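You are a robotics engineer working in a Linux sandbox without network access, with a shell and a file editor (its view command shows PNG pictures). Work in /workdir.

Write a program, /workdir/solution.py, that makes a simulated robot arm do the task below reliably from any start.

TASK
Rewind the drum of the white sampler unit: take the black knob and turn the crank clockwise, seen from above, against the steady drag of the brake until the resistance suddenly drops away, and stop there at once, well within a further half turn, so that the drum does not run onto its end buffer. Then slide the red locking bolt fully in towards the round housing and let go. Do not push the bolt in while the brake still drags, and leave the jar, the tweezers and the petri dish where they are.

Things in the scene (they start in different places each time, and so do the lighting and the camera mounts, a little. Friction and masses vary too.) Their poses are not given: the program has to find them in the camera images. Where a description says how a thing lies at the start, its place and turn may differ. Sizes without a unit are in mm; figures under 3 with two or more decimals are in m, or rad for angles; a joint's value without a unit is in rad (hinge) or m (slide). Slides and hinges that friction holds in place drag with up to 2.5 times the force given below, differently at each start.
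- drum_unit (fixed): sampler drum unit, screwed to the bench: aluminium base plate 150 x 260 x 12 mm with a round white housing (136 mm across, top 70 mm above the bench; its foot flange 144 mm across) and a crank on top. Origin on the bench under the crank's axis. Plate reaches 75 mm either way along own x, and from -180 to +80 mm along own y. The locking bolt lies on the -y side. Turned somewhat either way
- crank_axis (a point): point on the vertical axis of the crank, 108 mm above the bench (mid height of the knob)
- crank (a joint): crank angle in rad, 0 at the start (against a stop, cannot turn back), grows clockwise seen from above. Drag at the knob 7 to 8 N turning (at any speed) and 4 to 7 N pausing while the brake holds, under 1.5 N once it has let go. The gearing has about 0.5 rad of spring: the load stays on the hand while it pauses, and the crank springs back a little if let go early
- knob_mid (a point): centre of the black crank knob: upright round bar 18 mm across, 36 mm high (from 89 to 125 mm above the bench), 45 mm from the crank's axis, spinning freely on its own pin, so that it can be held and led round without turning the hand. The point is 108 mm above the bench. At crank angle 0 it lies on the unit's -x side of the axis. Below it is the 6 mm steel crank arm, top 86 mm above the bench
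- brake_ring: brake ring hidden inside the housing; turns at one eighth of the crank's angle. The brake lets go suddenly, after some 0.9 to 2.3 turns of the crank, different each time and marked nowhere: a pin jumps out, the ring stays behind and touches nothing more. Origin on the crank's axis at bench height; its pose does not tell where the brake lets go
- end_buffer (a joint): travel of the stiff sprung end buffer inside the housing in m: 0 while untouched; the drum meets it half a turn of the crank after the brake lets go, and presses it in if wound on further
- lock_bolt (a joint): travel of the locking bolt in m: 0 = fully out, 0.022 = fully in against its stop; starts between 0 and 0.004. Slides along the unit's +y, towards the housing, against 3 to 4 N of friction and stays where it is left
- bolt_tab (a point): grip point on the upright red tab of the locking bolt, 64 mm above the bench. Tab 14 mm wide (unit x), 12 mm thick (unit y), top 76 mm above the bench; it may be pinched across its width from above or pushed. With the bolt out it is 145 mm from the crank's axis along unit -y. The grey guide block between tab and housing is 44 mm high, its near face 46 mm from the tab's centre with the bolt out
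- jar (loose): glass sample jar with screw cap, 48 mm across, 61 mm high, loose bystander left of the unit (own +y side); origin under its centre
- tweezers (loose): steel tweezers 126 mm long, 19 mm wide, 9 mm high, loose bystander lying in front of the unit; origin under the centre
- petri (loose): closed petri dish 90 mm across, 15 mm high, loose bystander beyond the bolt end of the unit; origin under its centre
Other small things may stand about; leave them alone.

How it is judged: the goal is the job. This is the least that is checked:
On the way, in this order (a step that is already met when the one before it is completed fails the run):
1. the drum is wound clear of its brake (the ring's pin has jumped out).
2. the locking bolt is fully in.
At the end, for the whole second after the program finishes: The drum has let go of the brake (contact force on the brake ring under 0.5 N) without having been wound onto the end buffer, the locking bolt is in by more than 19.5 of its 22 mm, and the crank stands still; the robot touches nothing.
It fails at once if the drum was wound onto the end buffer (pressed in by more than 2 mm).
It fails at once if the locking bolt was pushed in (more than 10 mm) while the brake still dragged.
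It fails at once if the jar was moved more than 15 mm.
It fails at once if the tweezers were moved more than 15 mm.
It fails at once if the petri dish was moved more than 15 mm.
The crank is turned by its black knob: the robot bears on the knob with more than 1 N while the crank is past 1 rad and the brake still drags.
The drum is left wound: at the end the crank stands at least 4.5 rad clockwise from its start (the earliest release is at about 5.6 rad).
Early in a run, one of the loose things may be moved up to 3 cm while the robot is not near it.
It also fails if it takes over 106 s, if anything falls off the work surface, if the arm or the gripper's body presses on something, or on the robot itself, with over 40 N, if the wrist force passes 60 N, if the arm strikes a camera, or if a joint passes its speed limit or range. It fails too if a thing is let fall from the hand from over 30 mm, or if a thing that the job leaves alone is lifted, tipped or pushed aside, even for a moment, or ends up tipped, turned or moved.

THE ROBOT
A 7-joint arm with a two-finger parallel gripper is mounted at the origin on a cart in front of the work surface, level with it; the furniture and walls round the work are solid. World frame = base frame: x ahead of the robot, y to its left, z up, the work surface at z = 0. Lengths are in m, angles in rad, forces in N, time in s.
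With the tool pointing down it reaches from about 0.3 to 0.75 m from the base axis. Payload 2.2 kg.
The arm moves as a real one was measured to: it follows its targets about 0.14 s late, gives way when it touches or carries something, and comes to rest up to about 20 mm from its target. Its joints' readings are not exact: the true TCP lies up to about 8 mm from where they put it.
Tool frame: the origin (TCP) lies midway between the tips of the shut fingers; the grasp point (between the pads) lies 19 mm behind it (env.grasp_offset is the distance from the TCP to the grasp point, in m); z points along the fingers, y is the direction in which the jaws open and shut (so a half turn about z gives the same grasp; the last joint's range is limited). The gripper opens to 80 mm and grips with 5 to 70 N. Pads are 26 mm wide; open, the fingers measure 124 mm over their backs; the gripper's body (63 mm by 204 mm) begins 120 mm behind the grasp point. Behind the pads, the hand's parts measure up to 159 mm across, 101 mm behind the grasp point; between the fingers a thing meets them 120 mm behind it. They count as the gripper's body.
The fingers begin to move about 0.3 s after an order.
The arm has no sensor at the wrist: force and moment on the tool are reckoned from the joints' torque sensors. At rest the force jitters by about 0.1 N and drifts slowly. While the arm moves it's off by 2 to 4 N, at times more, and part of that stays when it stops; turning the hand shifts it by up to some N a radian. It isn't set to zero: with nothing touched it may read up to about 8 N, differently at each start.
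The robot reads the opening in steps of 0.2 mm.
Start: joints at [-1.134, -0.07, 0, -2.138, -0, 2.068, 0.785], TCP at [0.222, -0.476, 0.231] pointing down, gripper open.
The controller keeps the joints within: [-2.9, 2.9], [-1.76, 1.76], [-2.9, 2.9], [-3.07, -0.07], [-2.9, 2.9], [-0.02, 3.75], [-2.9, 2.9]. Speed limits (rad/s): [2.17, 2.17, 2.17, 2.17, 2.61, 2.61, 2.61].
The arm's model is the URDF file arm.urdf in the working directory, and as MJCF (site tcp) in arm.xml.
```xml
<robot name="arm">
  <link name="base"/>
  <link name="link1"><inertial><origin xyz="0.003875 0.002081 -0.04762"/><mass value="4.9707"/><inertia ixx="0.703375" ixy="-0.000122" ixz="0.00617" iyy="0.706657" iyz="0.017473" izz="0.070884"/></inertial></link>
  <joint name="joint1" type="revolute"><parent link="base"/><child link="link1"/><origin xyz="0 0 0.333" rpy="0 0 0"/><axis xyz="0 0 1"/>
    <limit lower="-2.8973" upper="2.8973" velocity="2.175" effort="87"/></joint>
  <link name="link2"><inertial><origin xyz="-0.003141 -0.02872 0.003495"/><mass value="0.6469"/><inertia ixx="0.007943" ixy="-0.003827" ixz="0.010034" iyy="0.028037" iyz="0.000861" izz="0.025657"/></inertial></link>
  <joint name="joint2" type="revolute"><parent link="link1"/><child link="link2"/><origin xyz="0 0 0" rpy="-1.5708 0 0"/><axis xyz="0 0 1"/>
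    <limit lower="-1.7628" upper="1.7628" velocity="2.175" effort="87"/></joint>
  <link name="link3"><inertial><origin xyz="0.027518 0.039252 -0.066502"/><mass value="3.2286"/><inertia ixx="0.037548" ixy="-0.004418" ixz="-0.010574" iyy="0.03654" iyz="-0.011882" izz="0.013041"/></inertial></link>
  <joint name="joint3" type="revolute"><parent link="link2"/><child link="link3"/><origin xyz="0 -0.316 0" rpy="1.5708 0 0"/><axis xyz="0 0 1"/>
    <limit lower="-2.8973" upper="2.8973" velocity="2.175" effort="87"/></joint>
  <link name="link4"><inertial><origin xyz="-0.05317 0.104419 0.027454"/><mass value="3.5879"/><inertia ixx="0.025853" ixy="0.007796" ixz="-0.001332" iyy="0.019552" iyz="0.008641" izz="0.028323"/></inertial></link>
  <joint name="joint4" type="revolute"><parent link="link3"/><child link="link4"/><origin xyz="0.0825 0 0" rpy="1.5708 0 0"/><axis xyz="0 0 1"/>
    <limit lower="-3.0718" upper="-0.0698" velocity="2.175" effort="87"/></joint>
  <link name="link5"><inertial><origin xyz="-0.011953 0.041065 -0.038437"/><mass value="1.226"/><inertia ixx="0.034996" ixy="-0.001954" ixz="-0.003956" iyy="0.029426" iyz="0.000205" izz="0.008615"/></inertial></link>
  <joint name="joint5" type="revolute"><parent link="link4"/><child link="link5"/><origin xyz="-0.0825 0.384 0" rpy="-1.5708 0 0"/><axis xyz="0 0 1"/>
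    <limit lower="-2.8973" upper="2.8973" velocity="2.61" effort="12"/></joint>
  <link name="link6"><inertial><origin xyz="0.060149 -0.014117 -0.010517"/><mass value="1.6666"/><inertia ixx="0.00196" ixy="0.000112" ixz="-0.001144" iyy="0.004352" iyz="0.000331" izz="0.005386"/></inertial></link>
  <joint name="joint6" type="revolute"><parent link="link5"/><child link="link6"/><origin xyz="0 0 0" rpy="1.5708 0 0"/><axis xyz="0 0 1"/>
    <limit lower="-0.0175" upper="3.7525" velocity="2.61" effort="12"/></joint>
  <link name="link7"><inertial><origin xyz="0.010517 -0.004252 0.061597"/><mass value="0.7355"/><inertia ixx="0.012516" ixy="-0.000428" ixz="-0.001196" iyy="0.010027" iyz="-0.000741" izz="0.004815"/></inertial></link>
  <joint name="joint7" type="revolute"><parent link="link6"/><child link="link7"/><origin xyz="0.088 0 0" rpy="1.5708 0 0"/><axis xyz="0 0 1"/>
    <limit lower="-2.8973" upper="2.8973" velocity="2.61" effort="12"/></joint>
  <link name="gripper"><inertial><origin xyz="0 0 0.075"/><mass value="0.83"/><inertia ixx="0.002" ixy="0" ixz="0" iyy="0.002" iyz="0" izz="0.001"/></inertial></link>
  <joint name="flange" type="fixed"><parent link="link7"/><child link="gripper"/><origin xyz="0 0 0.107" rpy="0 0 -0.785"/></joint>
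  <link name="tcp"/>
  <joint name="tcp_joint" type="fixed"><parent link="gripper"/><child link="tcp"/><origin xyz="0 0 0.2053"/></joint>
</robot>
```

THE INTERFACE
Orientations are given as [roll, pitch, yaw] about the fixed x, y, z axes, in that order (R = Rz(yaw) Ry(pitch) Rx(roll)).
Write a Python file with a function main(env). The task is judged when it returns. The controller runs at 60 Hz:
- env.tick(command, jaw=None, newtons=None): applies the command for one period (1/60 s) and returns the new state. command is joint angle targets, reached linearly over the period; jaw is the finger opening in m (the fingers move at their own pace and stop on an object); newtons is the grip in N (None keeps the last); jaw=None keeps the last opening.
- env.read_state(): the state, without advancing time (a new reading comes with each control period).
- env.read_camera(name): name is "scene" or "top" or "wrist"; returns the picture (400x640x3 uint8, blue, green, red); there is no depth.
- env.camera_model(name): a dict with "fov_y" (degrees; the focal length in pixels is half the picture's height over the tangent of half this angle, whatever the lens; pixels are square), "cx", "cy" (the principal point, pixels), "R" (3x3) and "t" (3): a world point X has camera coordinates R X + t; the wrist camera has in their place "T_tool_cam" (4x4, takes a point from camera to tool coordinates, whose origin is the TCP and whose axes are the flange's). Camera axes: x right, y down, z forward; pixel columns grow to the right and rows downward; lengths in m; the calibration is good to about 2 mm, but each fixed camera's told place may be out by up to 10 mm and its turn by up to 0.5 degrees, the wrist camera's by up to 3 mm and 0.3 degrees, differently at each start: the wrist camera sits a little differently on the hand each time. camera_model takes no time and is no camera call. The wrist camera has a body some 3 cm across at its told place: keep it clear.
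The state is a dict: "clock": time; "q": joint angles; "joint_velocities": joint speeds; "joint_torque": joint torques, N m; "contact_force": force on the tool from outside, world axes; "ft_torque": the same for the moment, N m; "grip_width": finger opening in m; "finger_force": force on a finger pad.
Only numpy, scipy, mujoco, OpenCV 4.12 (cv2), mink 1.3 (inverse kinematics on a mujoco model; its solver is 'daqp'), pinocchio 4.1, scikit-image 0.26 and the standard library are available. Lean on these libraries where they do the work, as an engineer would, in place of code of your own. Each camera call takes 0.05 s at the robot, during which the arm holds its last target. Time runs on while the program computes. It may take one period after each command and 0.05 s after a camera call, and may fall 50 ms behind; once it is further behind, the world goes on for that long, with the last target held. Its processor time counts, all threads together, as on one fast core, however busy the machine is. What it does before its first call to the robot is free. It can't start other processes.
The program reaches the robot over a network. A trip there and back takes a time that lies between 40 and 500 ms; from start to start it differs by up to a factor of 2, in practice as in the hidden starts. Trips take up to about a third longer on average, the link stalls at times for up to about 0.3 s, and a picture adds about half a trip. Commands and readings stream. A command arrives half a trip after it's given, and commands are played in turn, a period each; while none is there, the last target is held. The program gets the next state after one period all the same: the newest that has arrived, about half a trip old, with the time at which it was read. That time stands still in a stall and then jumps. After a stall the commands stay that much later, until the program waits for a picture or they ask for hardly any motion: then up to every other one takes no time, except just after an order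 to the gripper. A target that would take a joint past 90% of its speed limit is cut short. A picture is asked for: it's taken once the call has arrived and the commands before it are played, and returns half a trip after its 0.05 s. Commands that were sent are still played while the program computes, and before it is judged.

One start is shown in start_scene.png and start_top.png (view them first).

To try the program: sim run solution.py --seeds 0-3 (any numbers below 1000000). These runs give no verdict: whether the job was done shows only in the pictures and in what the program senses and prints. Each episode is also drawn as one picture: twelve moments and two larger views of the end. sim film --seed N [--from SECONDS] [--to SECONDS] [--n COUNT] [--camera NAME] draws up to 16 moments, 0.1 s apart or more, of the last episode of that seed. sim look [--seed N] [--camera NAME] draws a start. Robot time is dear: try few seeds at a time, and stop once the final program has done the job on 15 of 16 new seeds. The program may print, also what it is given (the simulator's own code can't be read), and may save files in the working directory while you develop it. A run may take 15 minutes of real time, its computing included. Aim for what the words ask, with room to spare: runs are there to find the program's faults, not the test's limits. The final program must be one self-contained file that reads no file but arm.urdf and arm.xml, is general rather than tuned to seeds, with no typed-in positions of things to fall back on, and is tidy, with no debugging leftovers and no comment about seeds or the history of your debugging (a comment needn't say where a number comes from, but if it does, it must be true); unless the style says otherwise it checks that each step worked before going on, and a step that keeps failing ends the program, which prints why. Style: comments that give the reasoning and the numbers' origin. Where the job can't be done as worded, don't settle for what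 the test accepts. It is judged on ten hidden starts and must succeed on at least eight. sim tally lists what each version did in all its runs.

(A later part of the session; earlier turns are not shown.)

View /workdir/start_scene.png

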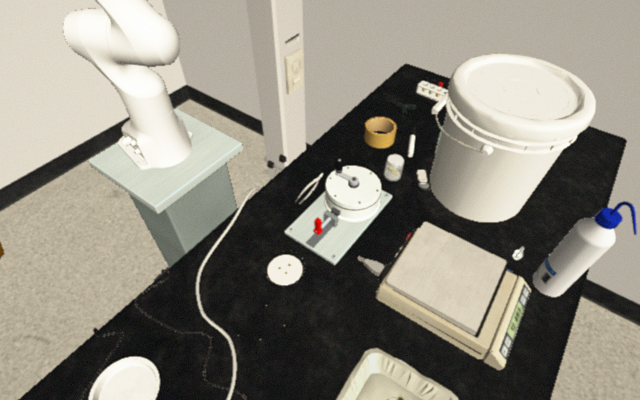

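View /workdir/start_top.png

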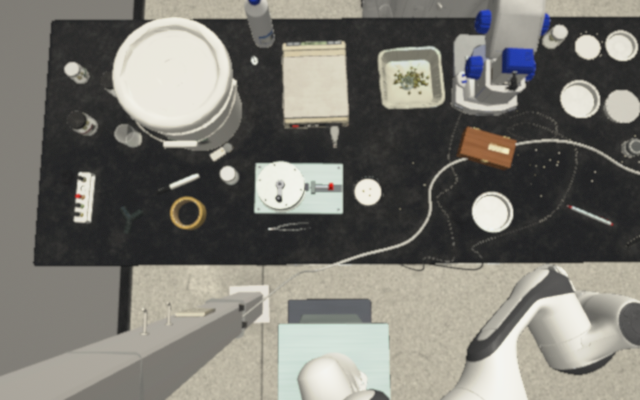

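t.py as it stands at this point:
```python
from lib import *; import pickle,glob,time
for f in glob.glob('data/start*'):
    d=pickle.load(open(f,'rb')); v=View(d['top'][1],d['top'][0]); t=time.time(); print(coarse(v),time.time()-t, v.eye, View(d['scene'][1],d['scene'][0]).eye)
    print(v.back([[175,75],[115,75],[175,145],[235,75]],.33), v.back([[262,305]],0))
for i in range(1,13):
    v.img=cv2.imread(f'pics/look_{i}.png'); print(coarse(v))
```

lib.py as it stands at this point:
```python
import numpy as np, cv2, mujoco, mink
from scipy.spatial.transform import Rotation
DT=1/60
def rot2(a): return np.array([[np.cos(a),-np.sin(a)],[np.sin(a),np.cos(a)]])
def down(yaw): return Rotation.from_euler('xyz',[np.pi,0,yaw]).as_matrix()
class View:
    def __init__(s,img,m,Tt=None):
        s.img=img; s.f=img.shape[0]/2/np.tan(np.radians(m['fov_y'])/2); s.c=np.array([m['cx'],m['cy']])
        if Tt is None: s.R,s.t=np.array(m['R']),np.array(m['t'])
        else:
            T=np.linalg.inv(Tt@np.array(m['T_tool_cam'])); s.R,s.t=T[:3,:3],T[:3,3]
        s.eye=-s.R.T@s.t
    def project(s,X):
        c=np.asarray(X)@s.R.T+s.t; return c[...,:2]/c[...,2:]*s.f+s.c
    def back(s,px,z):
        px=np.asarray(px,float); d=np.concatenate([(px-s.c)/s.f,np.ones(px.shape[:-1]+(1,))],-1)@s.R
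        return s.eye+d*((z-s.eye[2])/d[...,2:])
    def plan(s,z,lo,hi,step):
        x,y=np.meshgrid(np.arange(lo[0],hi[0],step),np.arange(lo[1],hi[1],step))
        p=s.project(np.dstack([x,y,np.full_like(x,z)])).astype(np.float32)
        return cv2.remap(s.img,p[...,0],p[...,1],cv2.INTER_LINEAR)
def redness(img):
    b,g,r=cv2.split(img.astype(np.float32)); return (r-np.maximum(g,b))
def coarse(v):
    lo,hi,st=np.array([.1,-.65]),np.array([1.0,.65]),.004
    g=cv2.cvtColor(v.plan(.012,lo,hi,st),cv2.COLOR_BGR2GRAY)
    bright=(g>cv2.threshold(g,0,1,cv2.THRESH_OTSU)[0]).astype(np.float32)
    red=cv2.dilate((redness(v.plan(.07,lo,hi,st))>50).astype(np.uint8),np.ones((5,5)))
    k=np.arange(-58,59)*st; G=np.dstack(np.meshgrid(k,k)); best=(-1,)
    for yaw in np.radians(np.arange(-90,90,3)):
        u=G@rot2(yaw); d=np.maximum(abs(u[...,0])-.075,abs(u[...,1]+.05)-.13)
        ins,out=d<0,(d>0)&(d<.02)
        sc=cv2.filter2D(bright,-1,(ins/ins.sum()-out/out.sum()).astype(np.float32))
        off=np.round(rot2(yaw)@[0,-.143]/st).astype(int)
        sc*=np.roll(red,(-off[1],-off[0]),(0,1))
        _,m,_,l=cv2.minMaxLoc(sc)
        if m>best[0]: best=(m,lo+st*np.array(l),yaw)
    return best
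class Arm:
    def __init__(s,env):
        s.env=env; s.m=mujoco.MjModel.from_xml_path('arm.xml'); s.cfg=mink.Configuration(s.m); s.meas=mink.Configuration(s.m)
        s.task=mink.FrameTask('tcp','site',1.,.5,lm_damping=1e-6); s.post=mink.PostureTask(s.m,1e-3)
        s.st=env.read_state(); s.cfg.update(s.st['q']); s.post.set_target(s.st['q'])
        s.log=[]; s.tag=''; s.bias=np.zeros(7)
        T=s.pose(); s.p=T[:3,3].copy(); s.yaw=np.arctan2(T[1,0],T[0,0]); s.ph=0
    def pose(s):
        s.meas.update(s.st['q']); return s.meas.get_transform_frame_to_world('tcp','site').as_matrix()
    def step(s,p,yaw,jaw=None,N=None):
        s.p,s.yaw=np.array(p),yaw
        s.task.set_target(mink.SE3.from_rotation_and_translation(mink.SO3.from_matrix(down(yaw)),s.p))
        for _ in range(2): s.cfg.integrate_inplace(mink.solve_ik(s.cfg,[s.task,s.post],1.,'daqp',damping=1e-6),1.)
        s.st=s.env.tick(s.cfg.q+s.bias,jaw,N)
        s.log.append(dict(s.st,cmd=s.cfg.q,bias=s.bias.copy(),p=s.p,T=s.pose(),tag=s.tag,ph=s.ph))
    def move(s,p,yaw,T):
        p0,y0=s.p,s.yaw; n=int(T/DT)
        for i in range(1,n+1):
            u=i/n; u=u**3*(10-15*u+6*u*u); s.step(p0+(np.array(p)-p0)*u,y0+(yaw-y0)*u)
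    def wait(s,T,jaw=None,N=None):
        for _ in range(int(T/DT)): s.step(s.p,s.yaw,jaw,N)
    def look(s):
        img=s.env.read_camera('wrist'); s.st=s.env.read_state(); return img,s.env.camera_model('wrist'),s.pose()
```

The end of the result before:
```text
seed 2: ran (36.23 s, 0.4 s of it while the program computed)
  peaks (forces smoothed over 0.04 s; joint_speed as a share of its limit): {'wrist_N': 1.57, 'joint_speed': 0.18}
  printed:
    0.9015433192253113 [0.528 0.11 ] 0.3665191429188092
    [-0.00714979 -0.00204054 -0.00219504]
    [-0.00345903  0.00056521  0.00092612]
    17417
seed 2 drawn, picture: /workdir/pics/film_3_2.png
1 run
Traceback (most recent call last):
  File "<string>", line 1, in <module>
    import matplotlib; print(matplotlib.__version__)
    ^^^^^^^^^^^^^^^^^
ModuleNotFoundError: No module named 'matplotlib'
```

```bash
cd /workdir; cat > plot.py <<'E'
import cv2,numpy as np
COL=[(0,0,220),(0,150,0),(220,0,0),(0,0,0),(200,0,200),(0,150,200),(150,150,0)]
def plot(panels,fn='m.png',W=1500,H=240):
    out=[]
    for name,x,Y in panels:
        Y=np.asarray(Y,float).reshape(len(x),-1); im=np.full((H,W,3),255,np.uint8); lo,hi=np.nanmin(Y),np.nanmax(Y)+1e-9
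        fx=lambda v:60+(v-x.min())/(x.max()-x.min())*(W-70); fy=lambda v:H-20-(v-lo)/(hi-lo)*(H-35)
        def ticks(a,b,n):
            s=10**np.floor(np.log10((b-a)/n)); s*=[k for k in (1,2,5,10) if (b-a)/(s*k)<=n][0]; return np.arange(np.ceil(a/s)*s,b,s)
        for v in ticks(lo,hi,9): cv2.line(im,(60,int(fy(v))),(W,int(fy(v))),(220,)*3); cv2.putText(im,f'{round(v,6):g}',(2,int(fy(v))+4),0,.4,0)
        for v in ticks(x.min(),x.max(),25): cv2.line(im,(int(fx(v)),0),(int(fx(v)),H-20),(220,)*3); cv2.putText(im,f'{round(v,6):g}',(int(fx(v))-8,H-5),0,.4,0)
        for j in range(Y.shape[1]): cv2.polylines(im,[np.c_[fx(x),fy(Y[:,j])].astype(np.int32)],False,COL[j%7],1,cv2.LINE_AA)
        cv2.putText(im,name,(70,12),0,.5,0); out.append(im)
    cv2.imwrite(fn,np.vstack(out))
E
cat > t.py <<'E'
from lib import *; from plot import *; import pickle
pics,log,c,yaw=pickle.load(open('data/p1_17417.pkl','rb'))
cv2.imwrite('m2.png',cv2.resize(np.vstack([np.hstack([p[0] for p in pics[i:i+2]]) for i in (0,2)]),None,fx=1.5,fy=1.5))
A=lambda k:np.array([l[k] for l in log]); t=A('clock')
plot([('F',t,A('contact_force')),('M',t,A('ft_torque')),('err mm',t,1e3*(A('T')[:,:3,3]-A('p'))),('qerr',t,A('q')-A('cmd')),('qd',t,A('joint_velocities'))])
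print(A('grip_width').min(),A('finger_force').max())
E
python t.py
```

View /workdir/m2.png

View /workdir/m.png

View /workdir/pics/film_3_2.png

```text
0.000396 0.0
```

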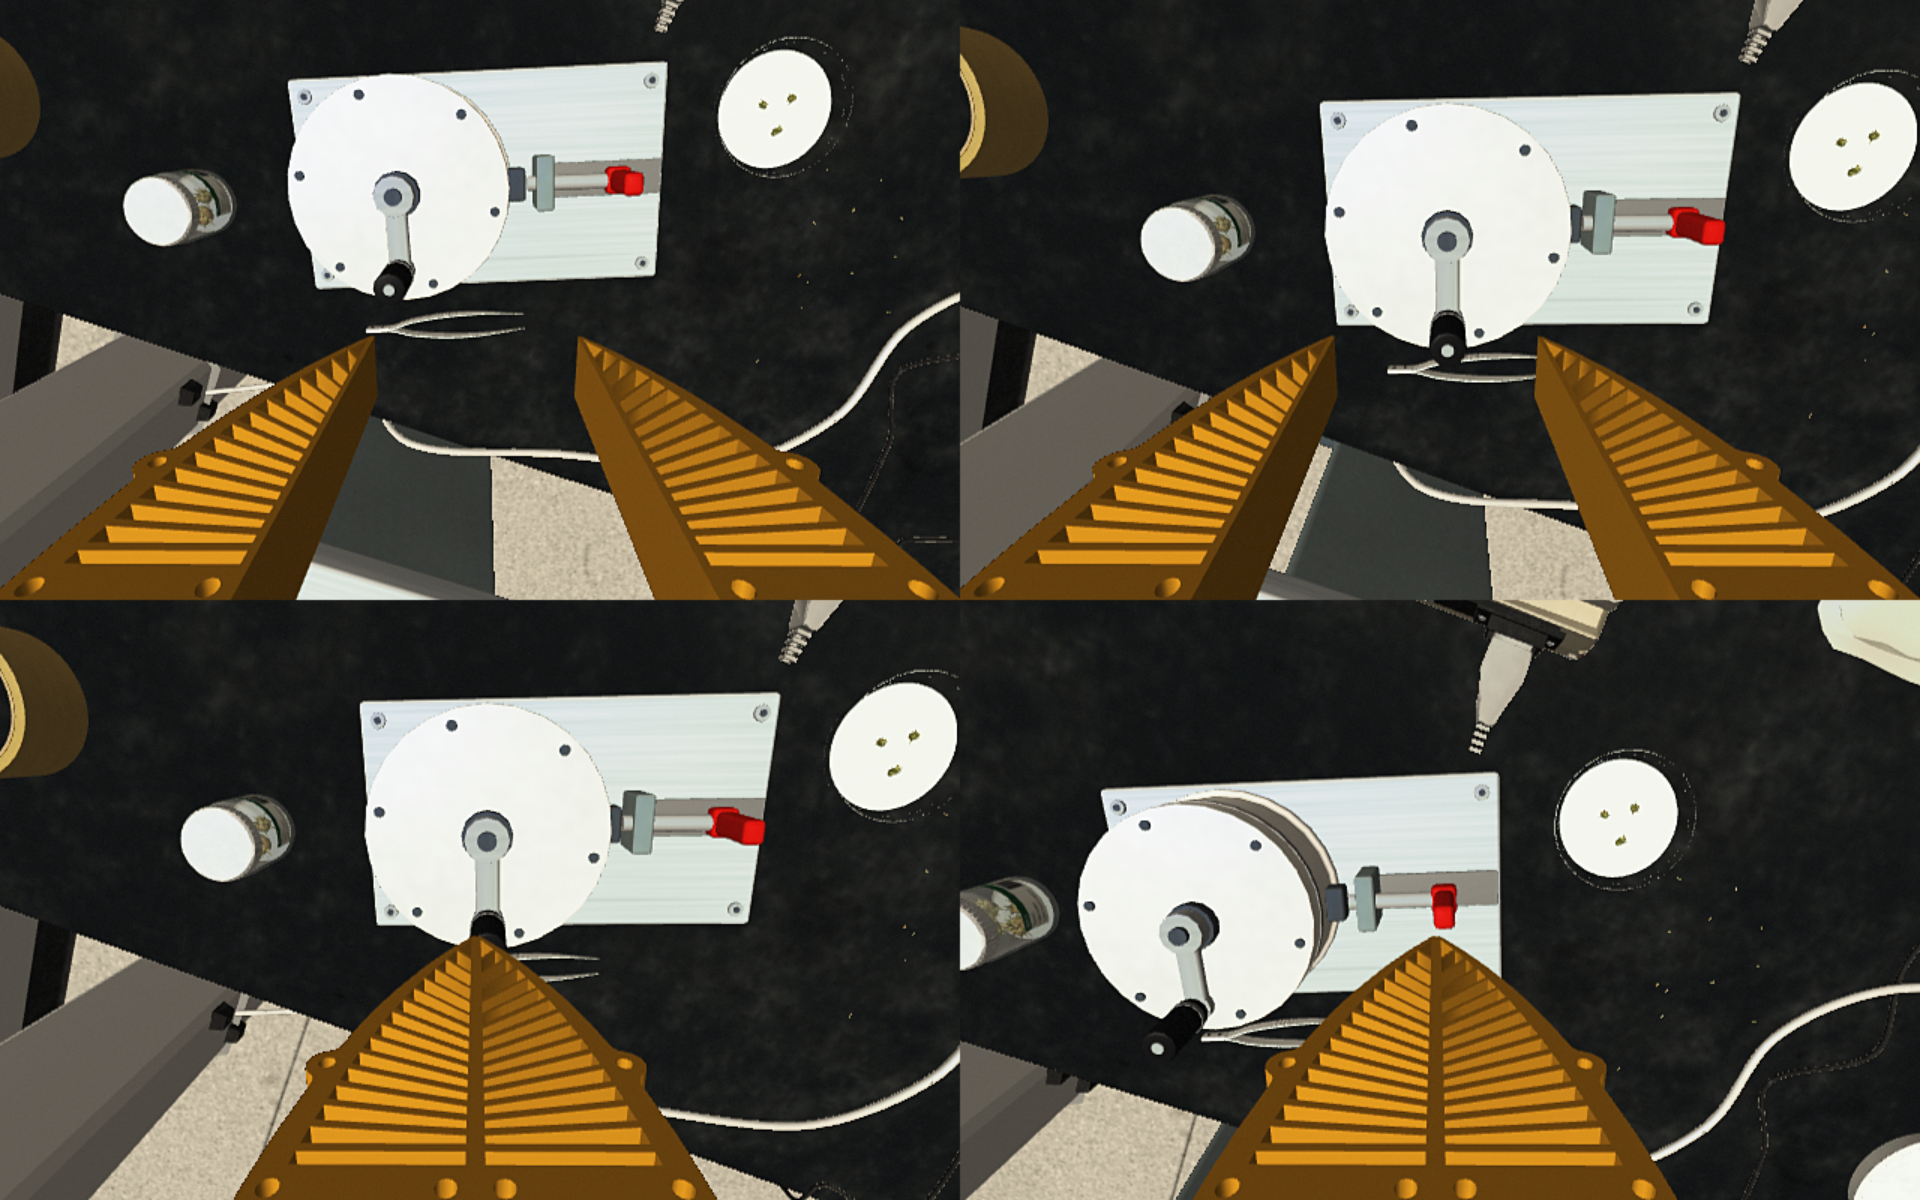

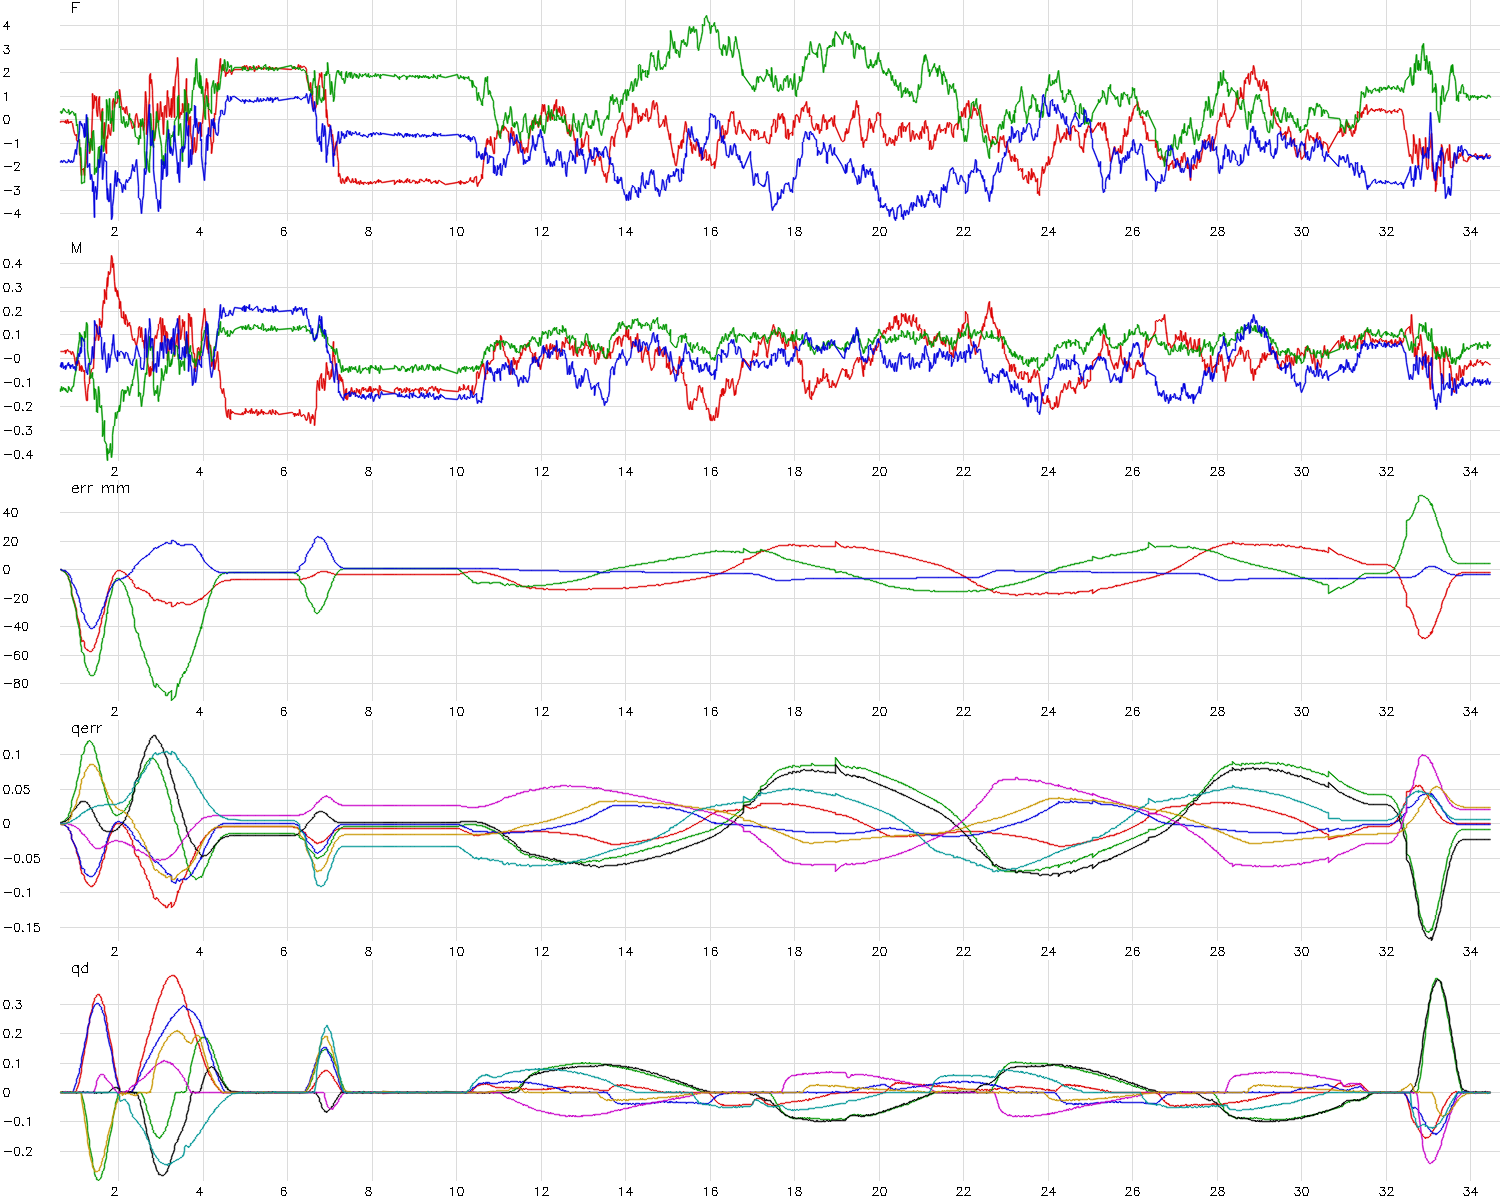

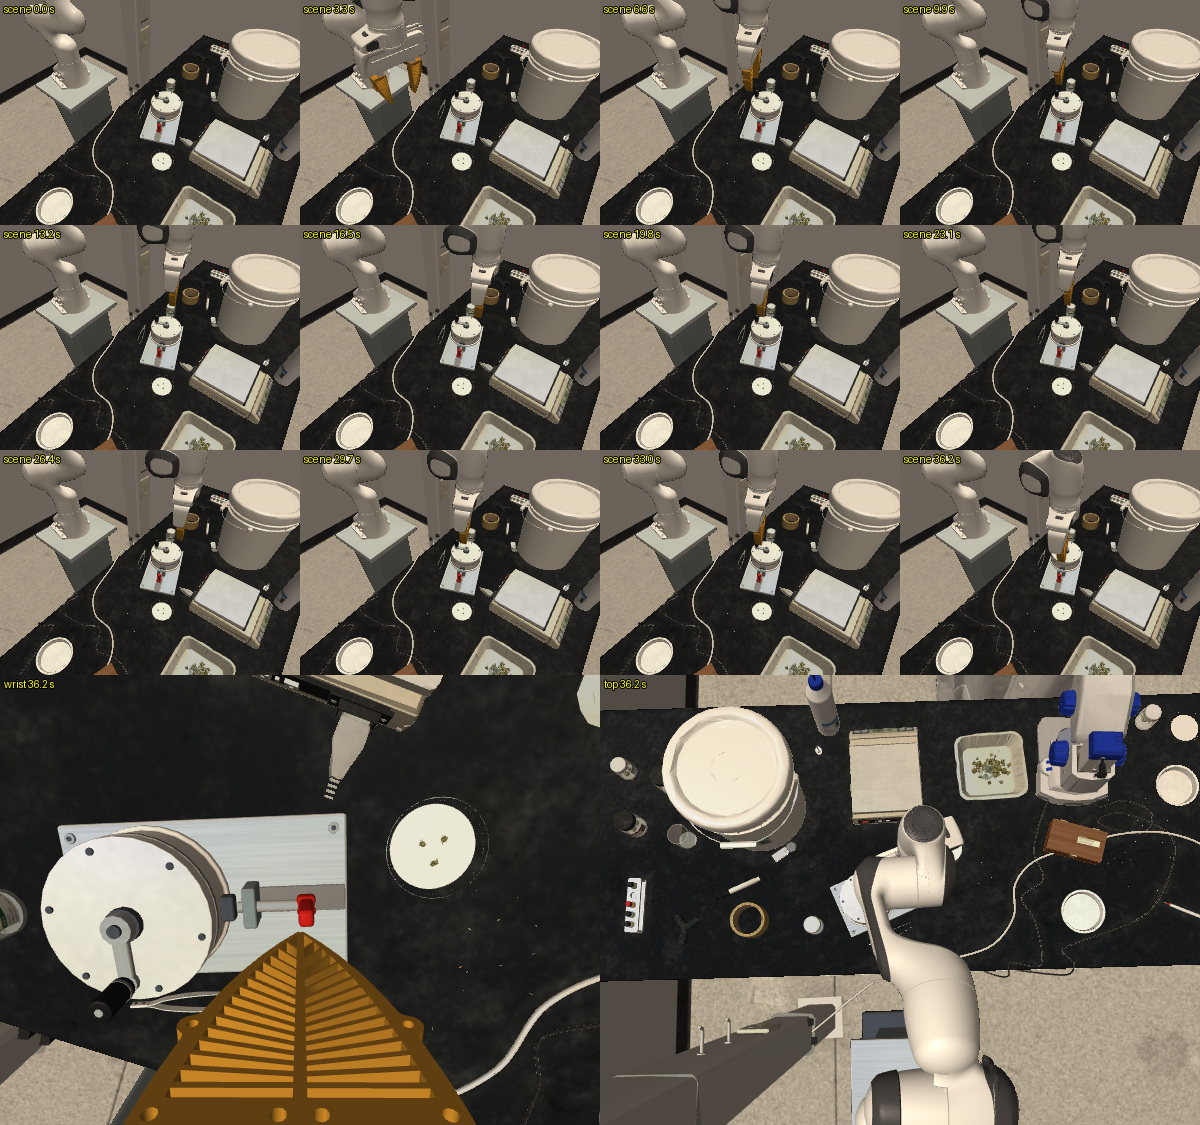

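```bash
cd /workdir; cat > t.py <<'E'
from lib import *; from plot import *; import pickle
pics,log,c,yaw=pickle.load(open('data/p1_17417.pkl','rb'))
A=lambda k:np.array([l[k] for l in log]); t=A('clock'); q=A('q'); qd=A('joint_velocities'); cmd=A('cmd')
np.set_printoptions(precision=4,suppress=True,linewidth=150)
print(np.unique(np.round(np.diff(t)*60,1),return_counts=True))
print(np.c_[t,t-np.arange(len(t))/60][::100].T)
m=mujoco.MjModel.from_xml_path('arm.xml'); d=mujoco.MjData(m); G=[]
for x in q: d.qpos[:]=x; mujoco.mj_forward(m,d); G.append(d.qfrc_bias.copy())
tau=A('joint_torque')-np.array(G)
for sl in [(0,4.5),(11,16),(20,25)]:
  for j in range(7):
    k=(t>sl[0])&(t<sl[1])&(abs(qd[:,j])>.012)
    X=np.c_[qd[k,j],np.sign(qd[k,j])]; y=(cmd-q)[k,j]; b=np.linalg.lstsq(X,y,rcond=None)[0]; print(j,b,(y-X@b).std().round(4))
plot([('tau',t,tau[:,:4]),('tau',t,tau[:,4:]),('q',t,q-q[700]),('dt',t,t-np.arange(len(t))/60)])
E
python t.py
```

View /workdir/m.png

```text
(array([ 0. ,  0.5,  1. ,  1.5,  2. ,  2.5,  3. ,  3.5,  4. ,  5. ,  7. ,  7.5,  8.5,  9. , 10. , 15. , 17. , 17.5, 18. ]), array([ 166,  196, 1384,  127,   53,   20,   14,    8,    2,    1,    1,    1,    1,    1,    2,    1,    1,    1,    1]))
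[[ 0.6083  2.2833  3.9417  5.6167  7.55    9.4917 11.4167 13.1083 14.775  16.425  18.1083 19.775  21.4333 23.1083 24.7667 26.3667 28.1    29.7667
  31.4417 33.0917]
 [ 0.6083  0.6166  0.6084  0.6167  0.8833  1.1584  1.4167  1.4416  1.4417  1.425   1.4416  1.4417  1.4333  1.4416  1.4334  1.3667  1.4333  1.4334
   1.4417  1.425 ]]
0 [0.2454 0.0116] 0.0221
1 [0.1582 0.0424] 0.0287
2 [0.2336 0.0065] 0.0157
3 [0.3447 0.0137] 0.0312
4 [0.2762 0.0219] 0.0066
5 [0.2472 0.0173] 0.0176
6 [0.3841 0.0098] 0.0111
0 [ 1.2034 -0.0019] 0.0052
1 [0.3945 0.0163] 0.005
2 [ 0.5194 -0.0001] 0.0055
3 [0.3994 0.0232] 0.0017
4 [0.3895 0.0236] 0.0033
5 [0.9926 0.0074] 0.005
6 [0.5632 0.0166] 0.0052
0 [0.1582 0.0166] 0.0061
1 [0.189  0.0469] 0.0061
2 [ 0.6808 -0.0024] 0.0045
3 [0.5055 0.0258] 0.0036
4 [0.5195 0.0224] 0.0041
5 [0.0659 0.0338] 0.0008
6 [0.5558 0.0233] 0.0061
```

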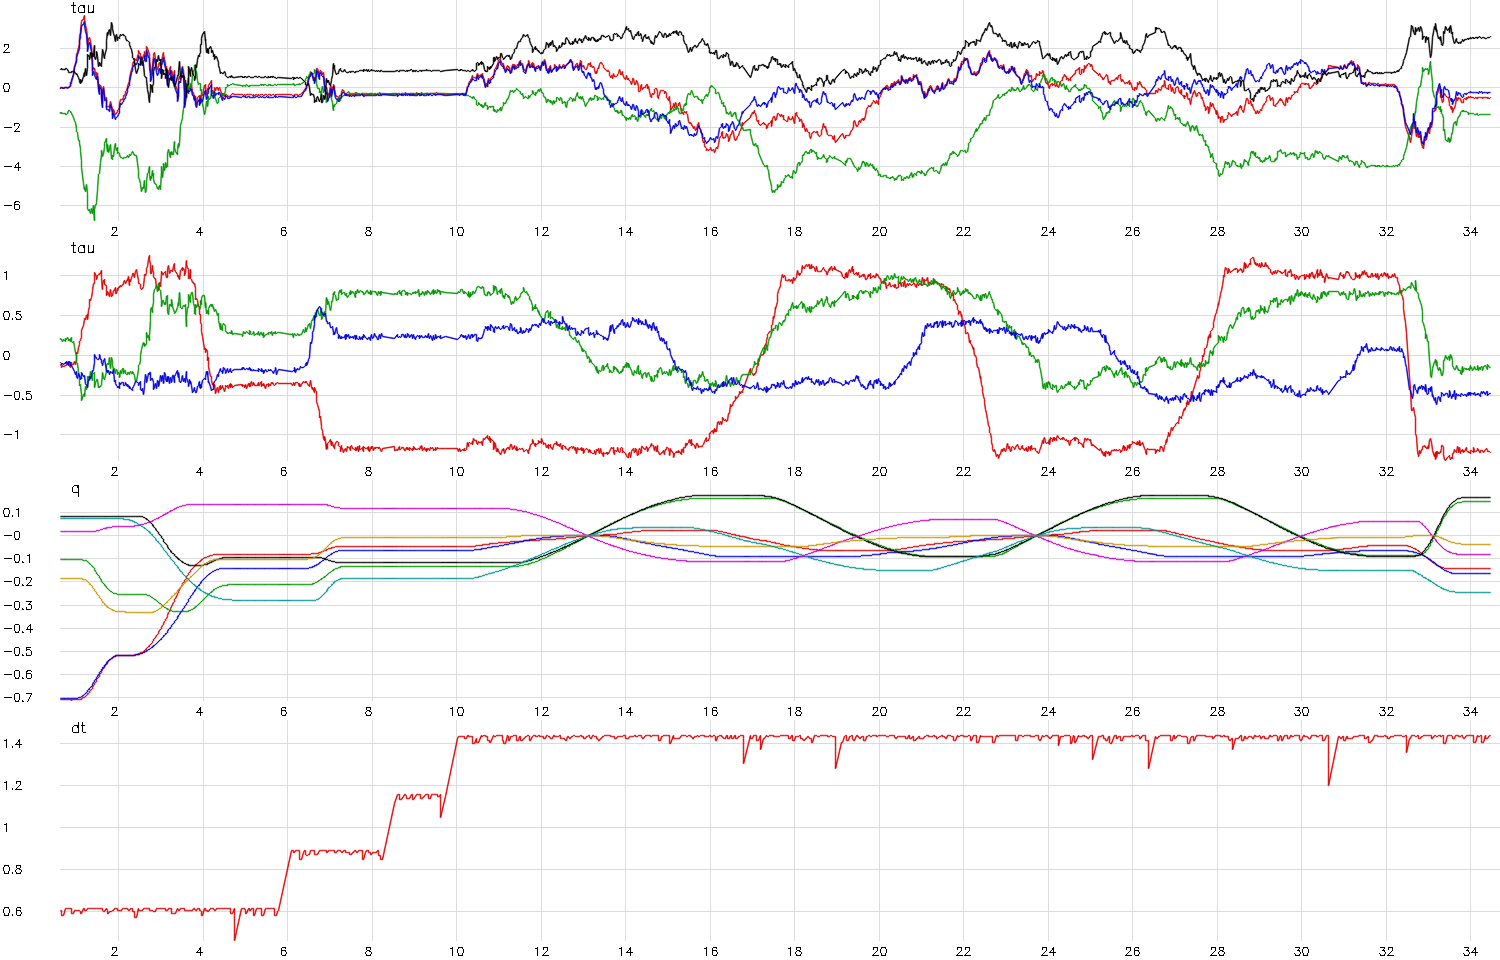

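```bash
cd /workdir; cat >> lib.py <<'E'
from scipy.optimize import least_squares
from scipy.ndimage import map_coordinates, gaussian_filter
def place(u,P):
    P=np.asarray(P,float); return np.concatenate([P[...,:2]@rot2(u[3]).T,P[...,2:]],-1)+u[:3]
def search(v,lo,hi,st,yaws):
    g=v.plan(.012,lo,hi,st).min(2)
    bright=(g>cv2.threshold(g,0,1,cv2.THRESH_OTSU)[0]).astype(np.float32)
    red=cv2.dilate((redness(v.plan(.07,lo,hi,st))>50).astype(np.uint8),np.ones((5,5)))
    k=np.arange(-58,59)*st; G=np.dstack(np.meshgrid(k,k)); best=(-1,)
    for yaw in yaws:
        u=G@rot2(yaw); d=np.maximum(abs(u[...,0])-.075,abs(u[...,1]+.05)-.13)
        ins,out=d<0,(d>0)&(d<.02)
        sc=cv2.filter2D(bright,-1,(ins/ins.sum()-out/out.sum()).astype(np.float32))
        off=np.round(rot2(yaw)@[0,-.143]/st).astype(int)
        sc*=np.roll(red,(-off[1],-off[0]),(0,1))
        _,m,_,l=cv2.minMaxLoc(sc)
        if m>best[0]: best=(m,np.r_[lo+st*np.array(l),0,yaw])
    return best
def outline():
    P,N=[],[]
    for y in np.arange(-.174,.075,.005):
        for s in (-1,1): P.append([s*.075,y,.012]); N.append([s,0,0])
    for x in np.arange(-.069,.07,.004):
        for y,s in ((-.18,-1),(.08,1)): P.append([x,y,.012]); N.append([0,s,0])
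    for a in np.arange(0,2*np.pi,.06): P.append([.068*np.cos(a),.068*np.sin(a),.07]); N.append([np.cos(a),np.sin(a),0])
    return np.array(P),np.array(N)
def refine(v,u,dbg=None):
    g=gaussian_filter(v.img.min(2).astype(np.float32),.7); P,N=outline()
    for reach in (10,5,3):
        p=v.project(place(u,P)); tg=v.project(place(u,P+1e-3*np.cross([0,0,1],N)))-p
        n=np.c_[-tg[:,1],tg[:,0]]; n/=np.linalg.norm(n,axis=1,keepdims=True)
        s=np.arange(-reach-2,reach+2.01,.25); S=p[:,None]+s[:,None]*n[:,None]
        I=map_coordinates(g,[S[...,1],S[...,0]],order=1,cval=np.nan)
        fall=np.nan_to_num(I[:,:-4]-I[:,4:]); k=fall[:,6:-6].argmax(1)+8; i=np.arange(len(P))
        ok=(I[i,k-8]>2.5*I[i,k+8])&(I[i,k-8]>70)
        e=S[i,k][ok]
        res=lambda u:((v.project(place(u,P[ok]))-e)*n[ok]).sum(1)
        u=least_squares(res,u,loss='cauchy',f_scale=reach/6,x_scale=[1,1,1,10]).x
    r=res(u)
    if dbg is not None:
        for a,b,c in zip(e,n[ok],r): cv2.line(dbg,tuple((3*a+1).astype(int)),tuple((3*(a+5*c*b)+1).astype(int)),(0,0,255),2)
    return u,(abs(r)<1).sum(),ok.sum(),np.median(abs(r))
E
cat > t.py <<'E'
from lib import *; import pickle,time
np.set_printoptions(precision=4,suppress=True,linewidth=150)
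pics,log,c,yaw=pickle.load(open('data/p1_17417.pkl','rb')); o=[]
for p in pics:
    v=View(*p); t=time.time(); sc,u=search(v,c-.25,c+.25,.004,yaw+np.radians(np.arange(-6,7,1.5)))
    d=cv2.resize(v.img,None,fx=3,fy=3); r=refine(v,u,d); print(sc,u,r,time.time()-t)
    for X in ([-.045,0,.125],[0,0,.09],[.007,-.151,.076],[-.007,-.139,.076],[.007,-.139,.076],[-.007,-.151,.076]): cv2.circle(d,tuple((3*v.project(place(r[0],X))+1).astype(int)),3,(0,255,0),-1)
    cv2.circle(d,tuple((3*v.project(p[2][:3,3])+1).astype(int)),3,(255,0,0),-1)
    o.append(d[100:800,200:1600][:,100:1400] if len(o)<3 else d[200:900,100:1400])
cv2.imwrite('m.png',np.vstack([np.hstack(o[:2]),np.hstack(o[2:])]))
E
python t.py
```

View /workdir/m.png

```text
0.8663780093193054 [0.518  0.104  0.     0.3927] (array([0.5186, 0.1024, 0.0014, 0.3933]), np.int64(174), np.int64(206), np.float64(0.26505966511537193)) 0.08546042442321777
0.8715043663978577 [0.518  0.104  0.     0.3927] (array([0.5187, 0.1022, 0.0019, 0.3928]), np.int64(165), np.int64(199), np.float64(0.2787096488130742)) 0.07056069374084473
0.8732805252075195 [0.518  0.104  0.     0.3927] (array([0.5187, 0.1023, 0.0018, 0.3928]), np.int64(165), np.int64(198), np.float64(0.2744249644154544)) 0.06940007209777832
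0.6066550016403198 [0.518  0.104  0.     0.3927] (array([0.5187, 0.1031, 0.0021, 0.3929]), np.int64(146), np.int64(187), np.float64(0.2956977219172304)) 0.07000470161437988
```

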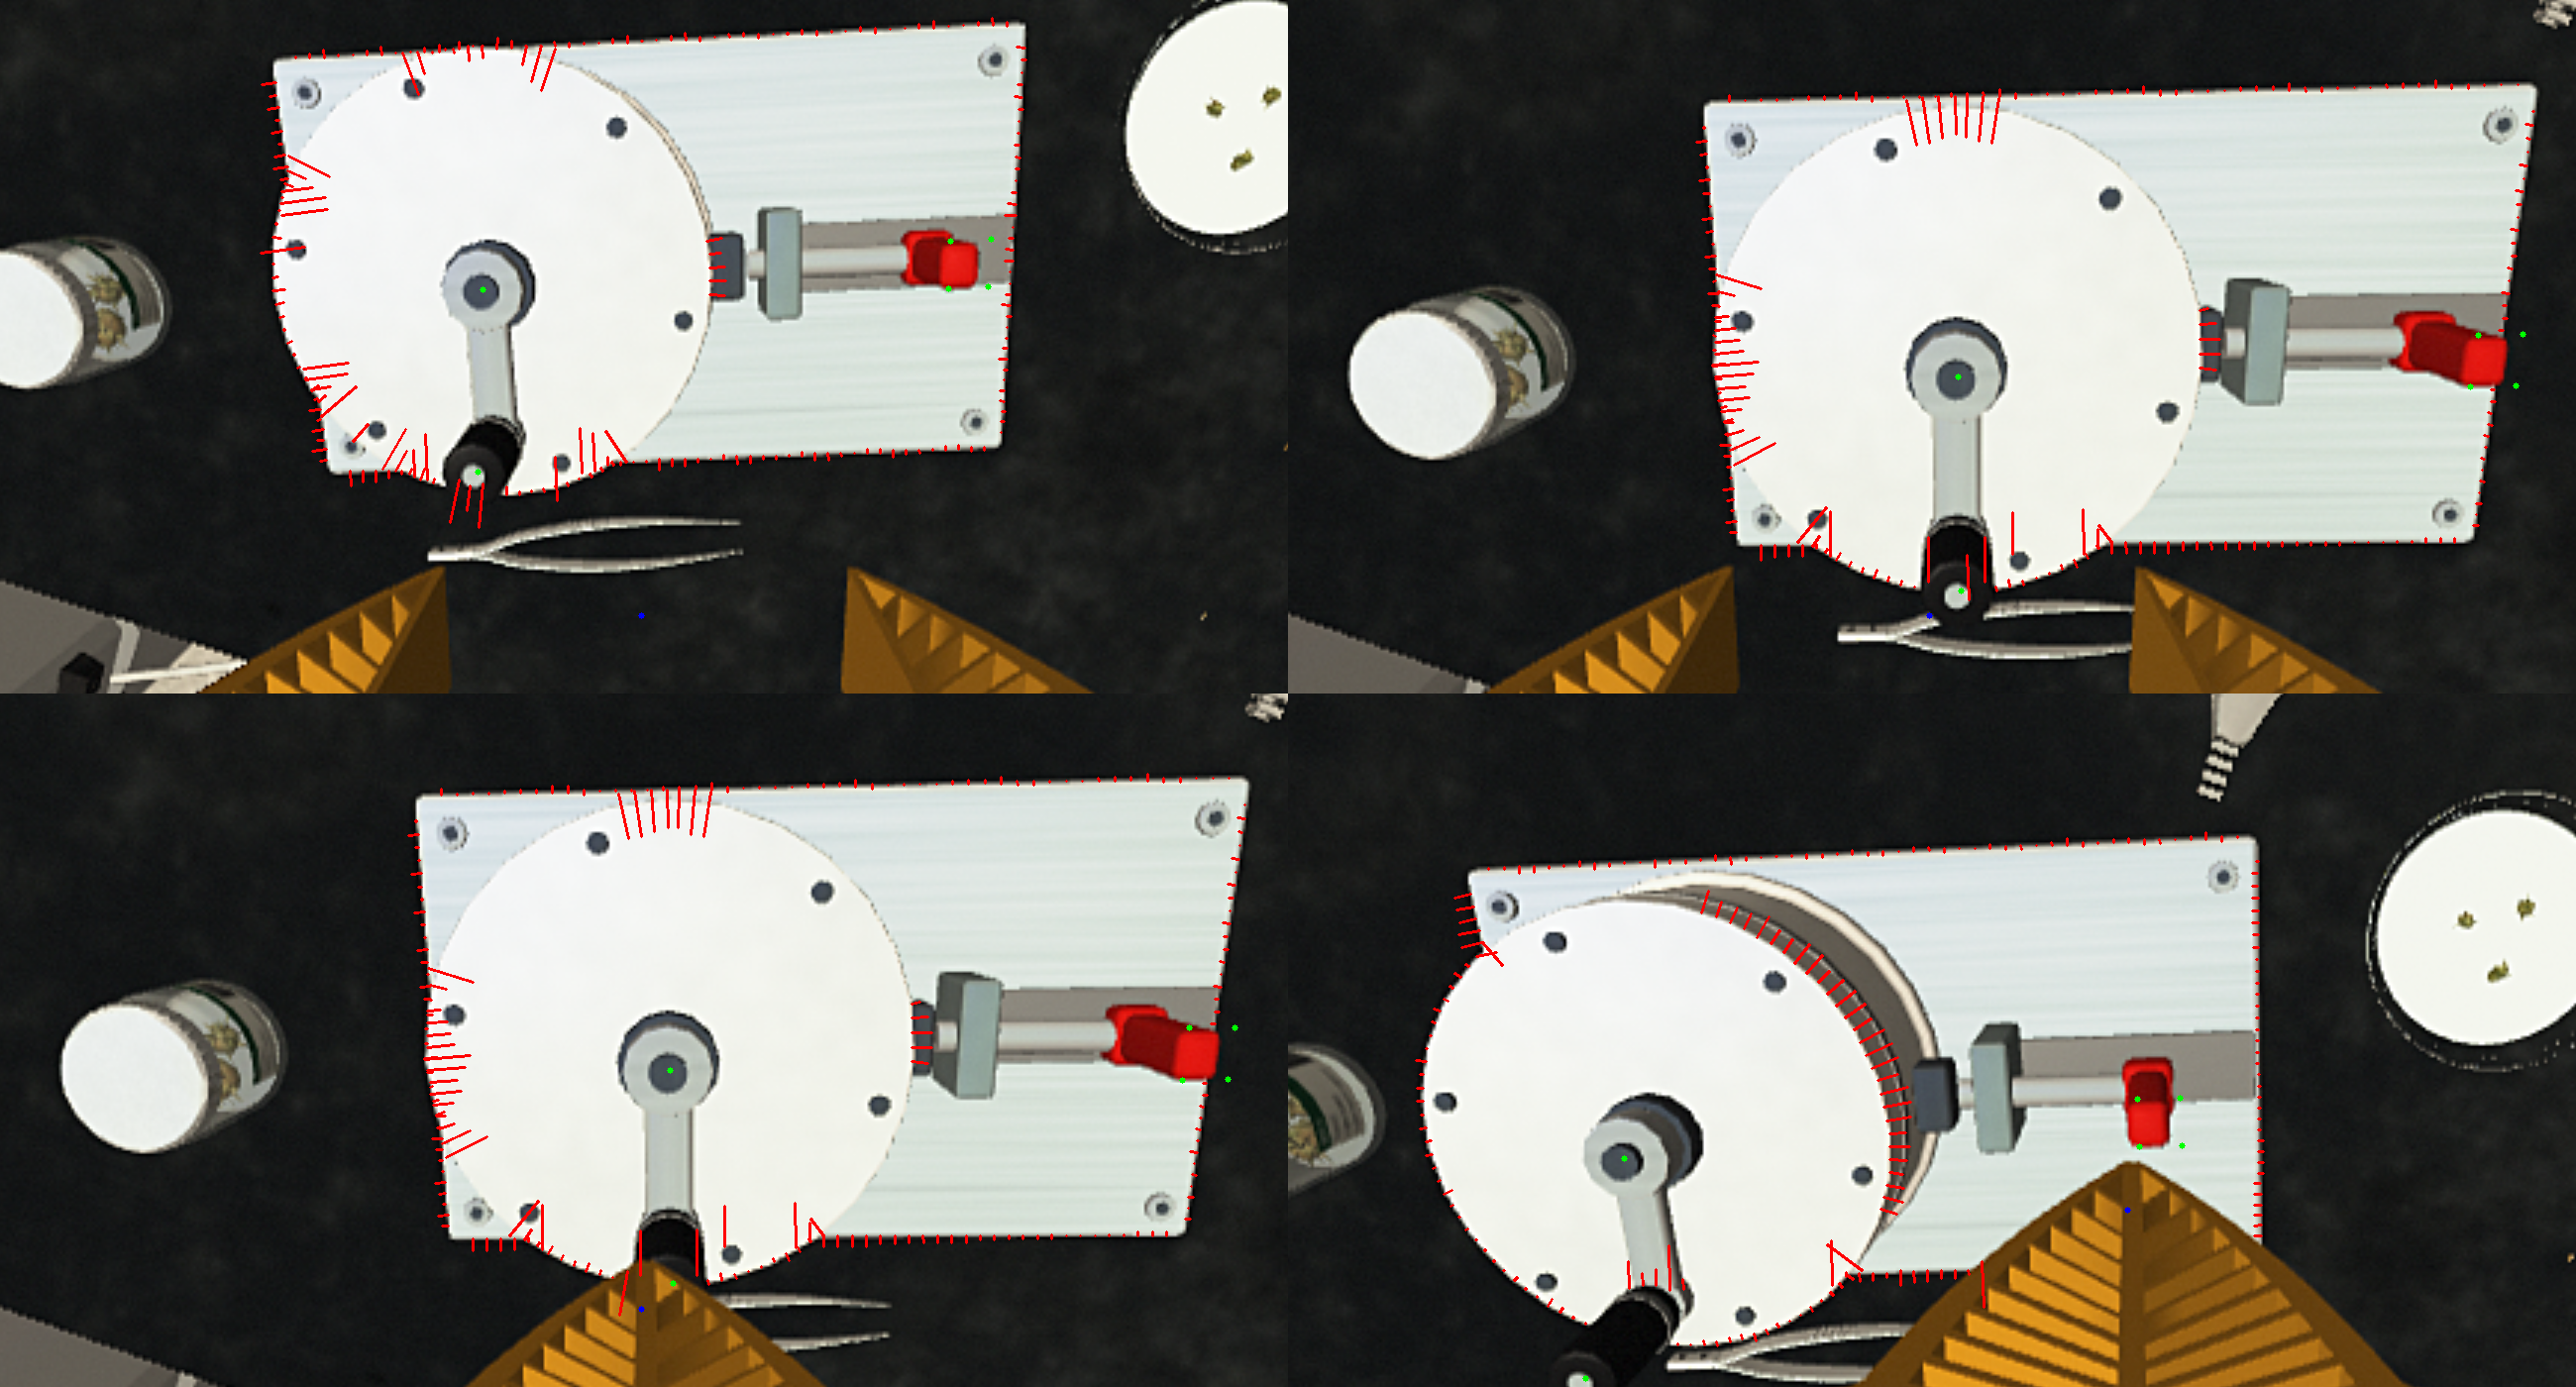

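```bash
cd /workdir; sed -i 's/s.post=mink.PostureTask(s.m,1e-3)/s.post=mink.PostureTask(s.m,[0,0,.1,0,0,0,0])/' lib.py; cat > probe2.py <<'E'
import pickle,time
def settle(a,n=3,tol=.002):
    for i in range(n+1):
        a.wait(.45); pic=a.look(); e=pic[2][:3,3]-a.p; print(' settle',round(a.st['clock'],1),(e*1e3).round(1),(a.st['q']-a.cfg.q).round(3))
        if np.linalg.norm(e)<tol or i==n: return pic
        a.bias+=a.cfg.q-a.st['q']
def main(env):
    a=Arm(env)
    v=View(env.read_camera('top'),env.camera_model('top')); sc,c,yaw=coarse(v); u=np.r_[c,0,yaw]; pics=[]
    a.move([.36,-.33,.30],-.75,1.2)
    a.move(place(u,[-.06,-.03,.18]),yaw,2.2); a.wait(.6,.05); pics.append(a.look())
    v=View(*pics[0]); sc,u=search(v,c-.25,c+.25,.004,yaw+np.radians(np.arange(-6,7,1.5))); u,*r=refine(v,u); print(u,r); yaw=u[3]
    a.tag='d'; a.move(place(u,[-.045,0,.135]),yaw,1); settle(a,1)
    a.move(place(u,[-.045,0,.101]),yaw,1); pics.append(settle(a))
    a.tag='g'; a.wait(1.2,0,40); pics.append(a.look()); print(a.st['grip_width'],a.pose()[:3,3]-a.p)
    F0=np.mean([l['contact_force'] for l in a.log if l['tag']=='d'],0)
    n=int(.5/DT); b=a.bias.copy()
    a.tag='c'; w=.55; ph=0; ft=[]; stop=16; m=0
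    while ph<stop:
        a.bias*=.98
        a.ph=ph=ph+w*DT; a.step(place(u,[-.045*np.cos(ph),.045*np.sin(ph),.101]),yaw)
        x=(a.pose()[:2,3]-u[:2])@rot2(yaw); m+=(np.arctan2(x[1],-x[0])-m+np.pi)%(2*np.pi)-np.pi
        ft.append(-(a.st['contact_force']-F0)[:2]@rot2(yaw)@[np.sin(m),np.cos(m)])
        if stop==16 and m>5 and np.mean(ft[-70:])<.45*np.median(ft[120:]): stop=ph+.8; print('drop',m,ph)
    a.tag='e'; a.wait(1.2); pics.append(a.look()); a.wait(1.2,.045); pics.append(a.look())
    a.move(a.p+[0,0,.06],yaw,1); a.tag='b'
    a.move(place(u,[-.01,-.14,.16]),yaw,1.3); a.wait(.5,.036); pics.append(a.look())
    a.move(place(u,[0,-.143,.09]),yaw,1.2); settle(a,1); a.move(place(u,[0,-.143,.056]),yaw,1); pics.append(settle(a,2))
    a.wait(1.2,0,40); print(a.st['grip_width']); a.tag='p'
    a.move(place(u,[0,-.123+.025,.056]),yaw,3); a.wait(.6); pics.append(a.look())
    a.move(place(u,[0,-.12,.056]),yaw,.7); a.wait(1.2,.036); a.move(place(u,[-.01,-.123,.16]),yaw,1.5); a.wait(.5); pics.append(a.look())
    k=int(time.time()*10)%1000000; pickle.dump((pics,a.log,u,F0),open(f'data/p2_{k}.pkl','wb')); print(k)
E
cat lib.py probe2.py > run2.py; sim run run2.py --seeds 3-4
```

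```text
seed 3: ran (63.11 s, 0.35 s of it while the program computed)
  peaks (forces smoothed over 0.04 s; joint_speed as a share of its limit): {'wrist_N': 12.09, 'joint_speed': 0.36}
  printed:
    [ 0.56142674  0.08994345  0.0035115  -0.09128718] [np.int64(176), np.int64(204), np.float64(0.2379817925732337)]
     settle 6.4 [-5.9 -3.2 -2.7] [-0.014 -0.006  0.01  -0.014  0.    -0.002 -0.021]
     settle 7.2 [-1.  -0.1  1.6] [-0.006 -0.006  0.007 -0.003  0.    -0.001 -0.   ]
     settle 8.9 [4.5 0.9 1.6] [-0.006  0.011  0.006  0.021  0.    -0.014 -0.   ]
     settle 9.6 [ 2.3  0.4 -2.2] [-0.001  0.011  0.001  0.009  0.    -0.    -0.   ]
     settle 10.4 [ 2.   0.3 -2.5] [-0.     0.011  0.     0.008  0.     0.001 -0.   ]
     settle 11.1 [ 1.2  0.2 -1.7] [0.    0.007 0.    0.005 0.    0.001 0.   ]
    0.014849999999999999 [ 0.00111802 -0.00022615 -0.00178609]
    drop 13.986375685209602 14.428333333333597
     settle 48.2 [-3.   1.7 -2.4] [ 0.009  0.005 -0.004  0.003 -0.007 -0.011  0.019]
     settle 49.0 [ 0.4 -2.5 -1.4] [ 0.002  0.005 -0.004  0.003 -0.008  0.001  0.002]
     settle 50.7 [ 1.  -2.4  1.6] [ 0.002 -0.    -0.004  0.004 -0.008 -0.004  0.002]
     settle 51.4 [ 0.7 -2.4  1.2] [ 0.002 -0.    -0.004  0.003 -0.008 -0.003  0.002]
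     settle 52.2 [-0.2 -0.8  0. ] [ 0.002 -0.    -0.002 -0.    -0.005  0.     0.002]
    0.009503999999999999
    176792
seed 4: ran (62.3 s, 0.32 s of it while the program computed)
  peaks (forces smoothed over 0.04 s; joint_speed as a share of its limit): {'wrist_N': 11.97, 'joint_speed': 0.32}
  printed:
    [ 5.85339566e-01  2.16458583e-02  4.73105489e-04 -1.55290379e-01] [np.int64(177), np.int64(203), np.float64(0.24285414240212944)]
     settle 6.4 [-5.9 -2.6 -3. ] [-0.015 -0.005  0.01  -0.013  0.    -0.002 -0.021]
     settle 7.1 [-0.8  0.7  1.3] [-0.005 -0.005  0.007 -0.003  0.    -0.001  0.001]
     settle 8.8 [4.3 0.9 1.8] [-0.005  0.01   0.006  0.021  0.    -0.014  0.001]
     settle 9.5 [ 2.2  0.1 -1.9] [-0.001  0.01   0.001  0.009  0.    -0.001  0.001]
     settle 10.1 [ 1.9  0.1 -2.3] [-0.     0.01   0.     0.008  0.     0.001  0.001]
     settle 10.8 [ 1.5  0.1 -2.2] [0.    0.009 0.    0.006 0.    0.001 0.001]
    0.015047999999999999 [ 0.00144015 -0.0001759  -0.00217267]
    drop 13.904925166959629 14.309166666666924
     settle 47.7 [-3.   1.4 -2.7] [ 0.007  0.005 -0.004  0.002 -0.007 -0.011  0.018]
     settle 48.3 [ 0.3 -1.3 -1.6] [ 0.004  0.005 -0.004  0.002 -0.007  0.002  0.003]
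     settle 50.0 [ 1.1 -1.4  1.4] [ 0.004  0.    -0.004  0.005 -0.007 -0.004  0.003]
     settle 50.8 [ 0.8 -1.8  1.2] [ 0.003  0.    -0.004  0.004 -0.007 -0.004  0.003]
     settle 51.5 [-0.3 -1.6 -0.2] [ 0.003  0.    -0.004  0.    -0.006  0.     0.003]
    0.009701999999999999
    176800
seed 3 drawn, picture: /workdir/pics/film_5_3.png
seed 4 drawn, picture: /workdir/pics/film_5_4.png
2 run
```

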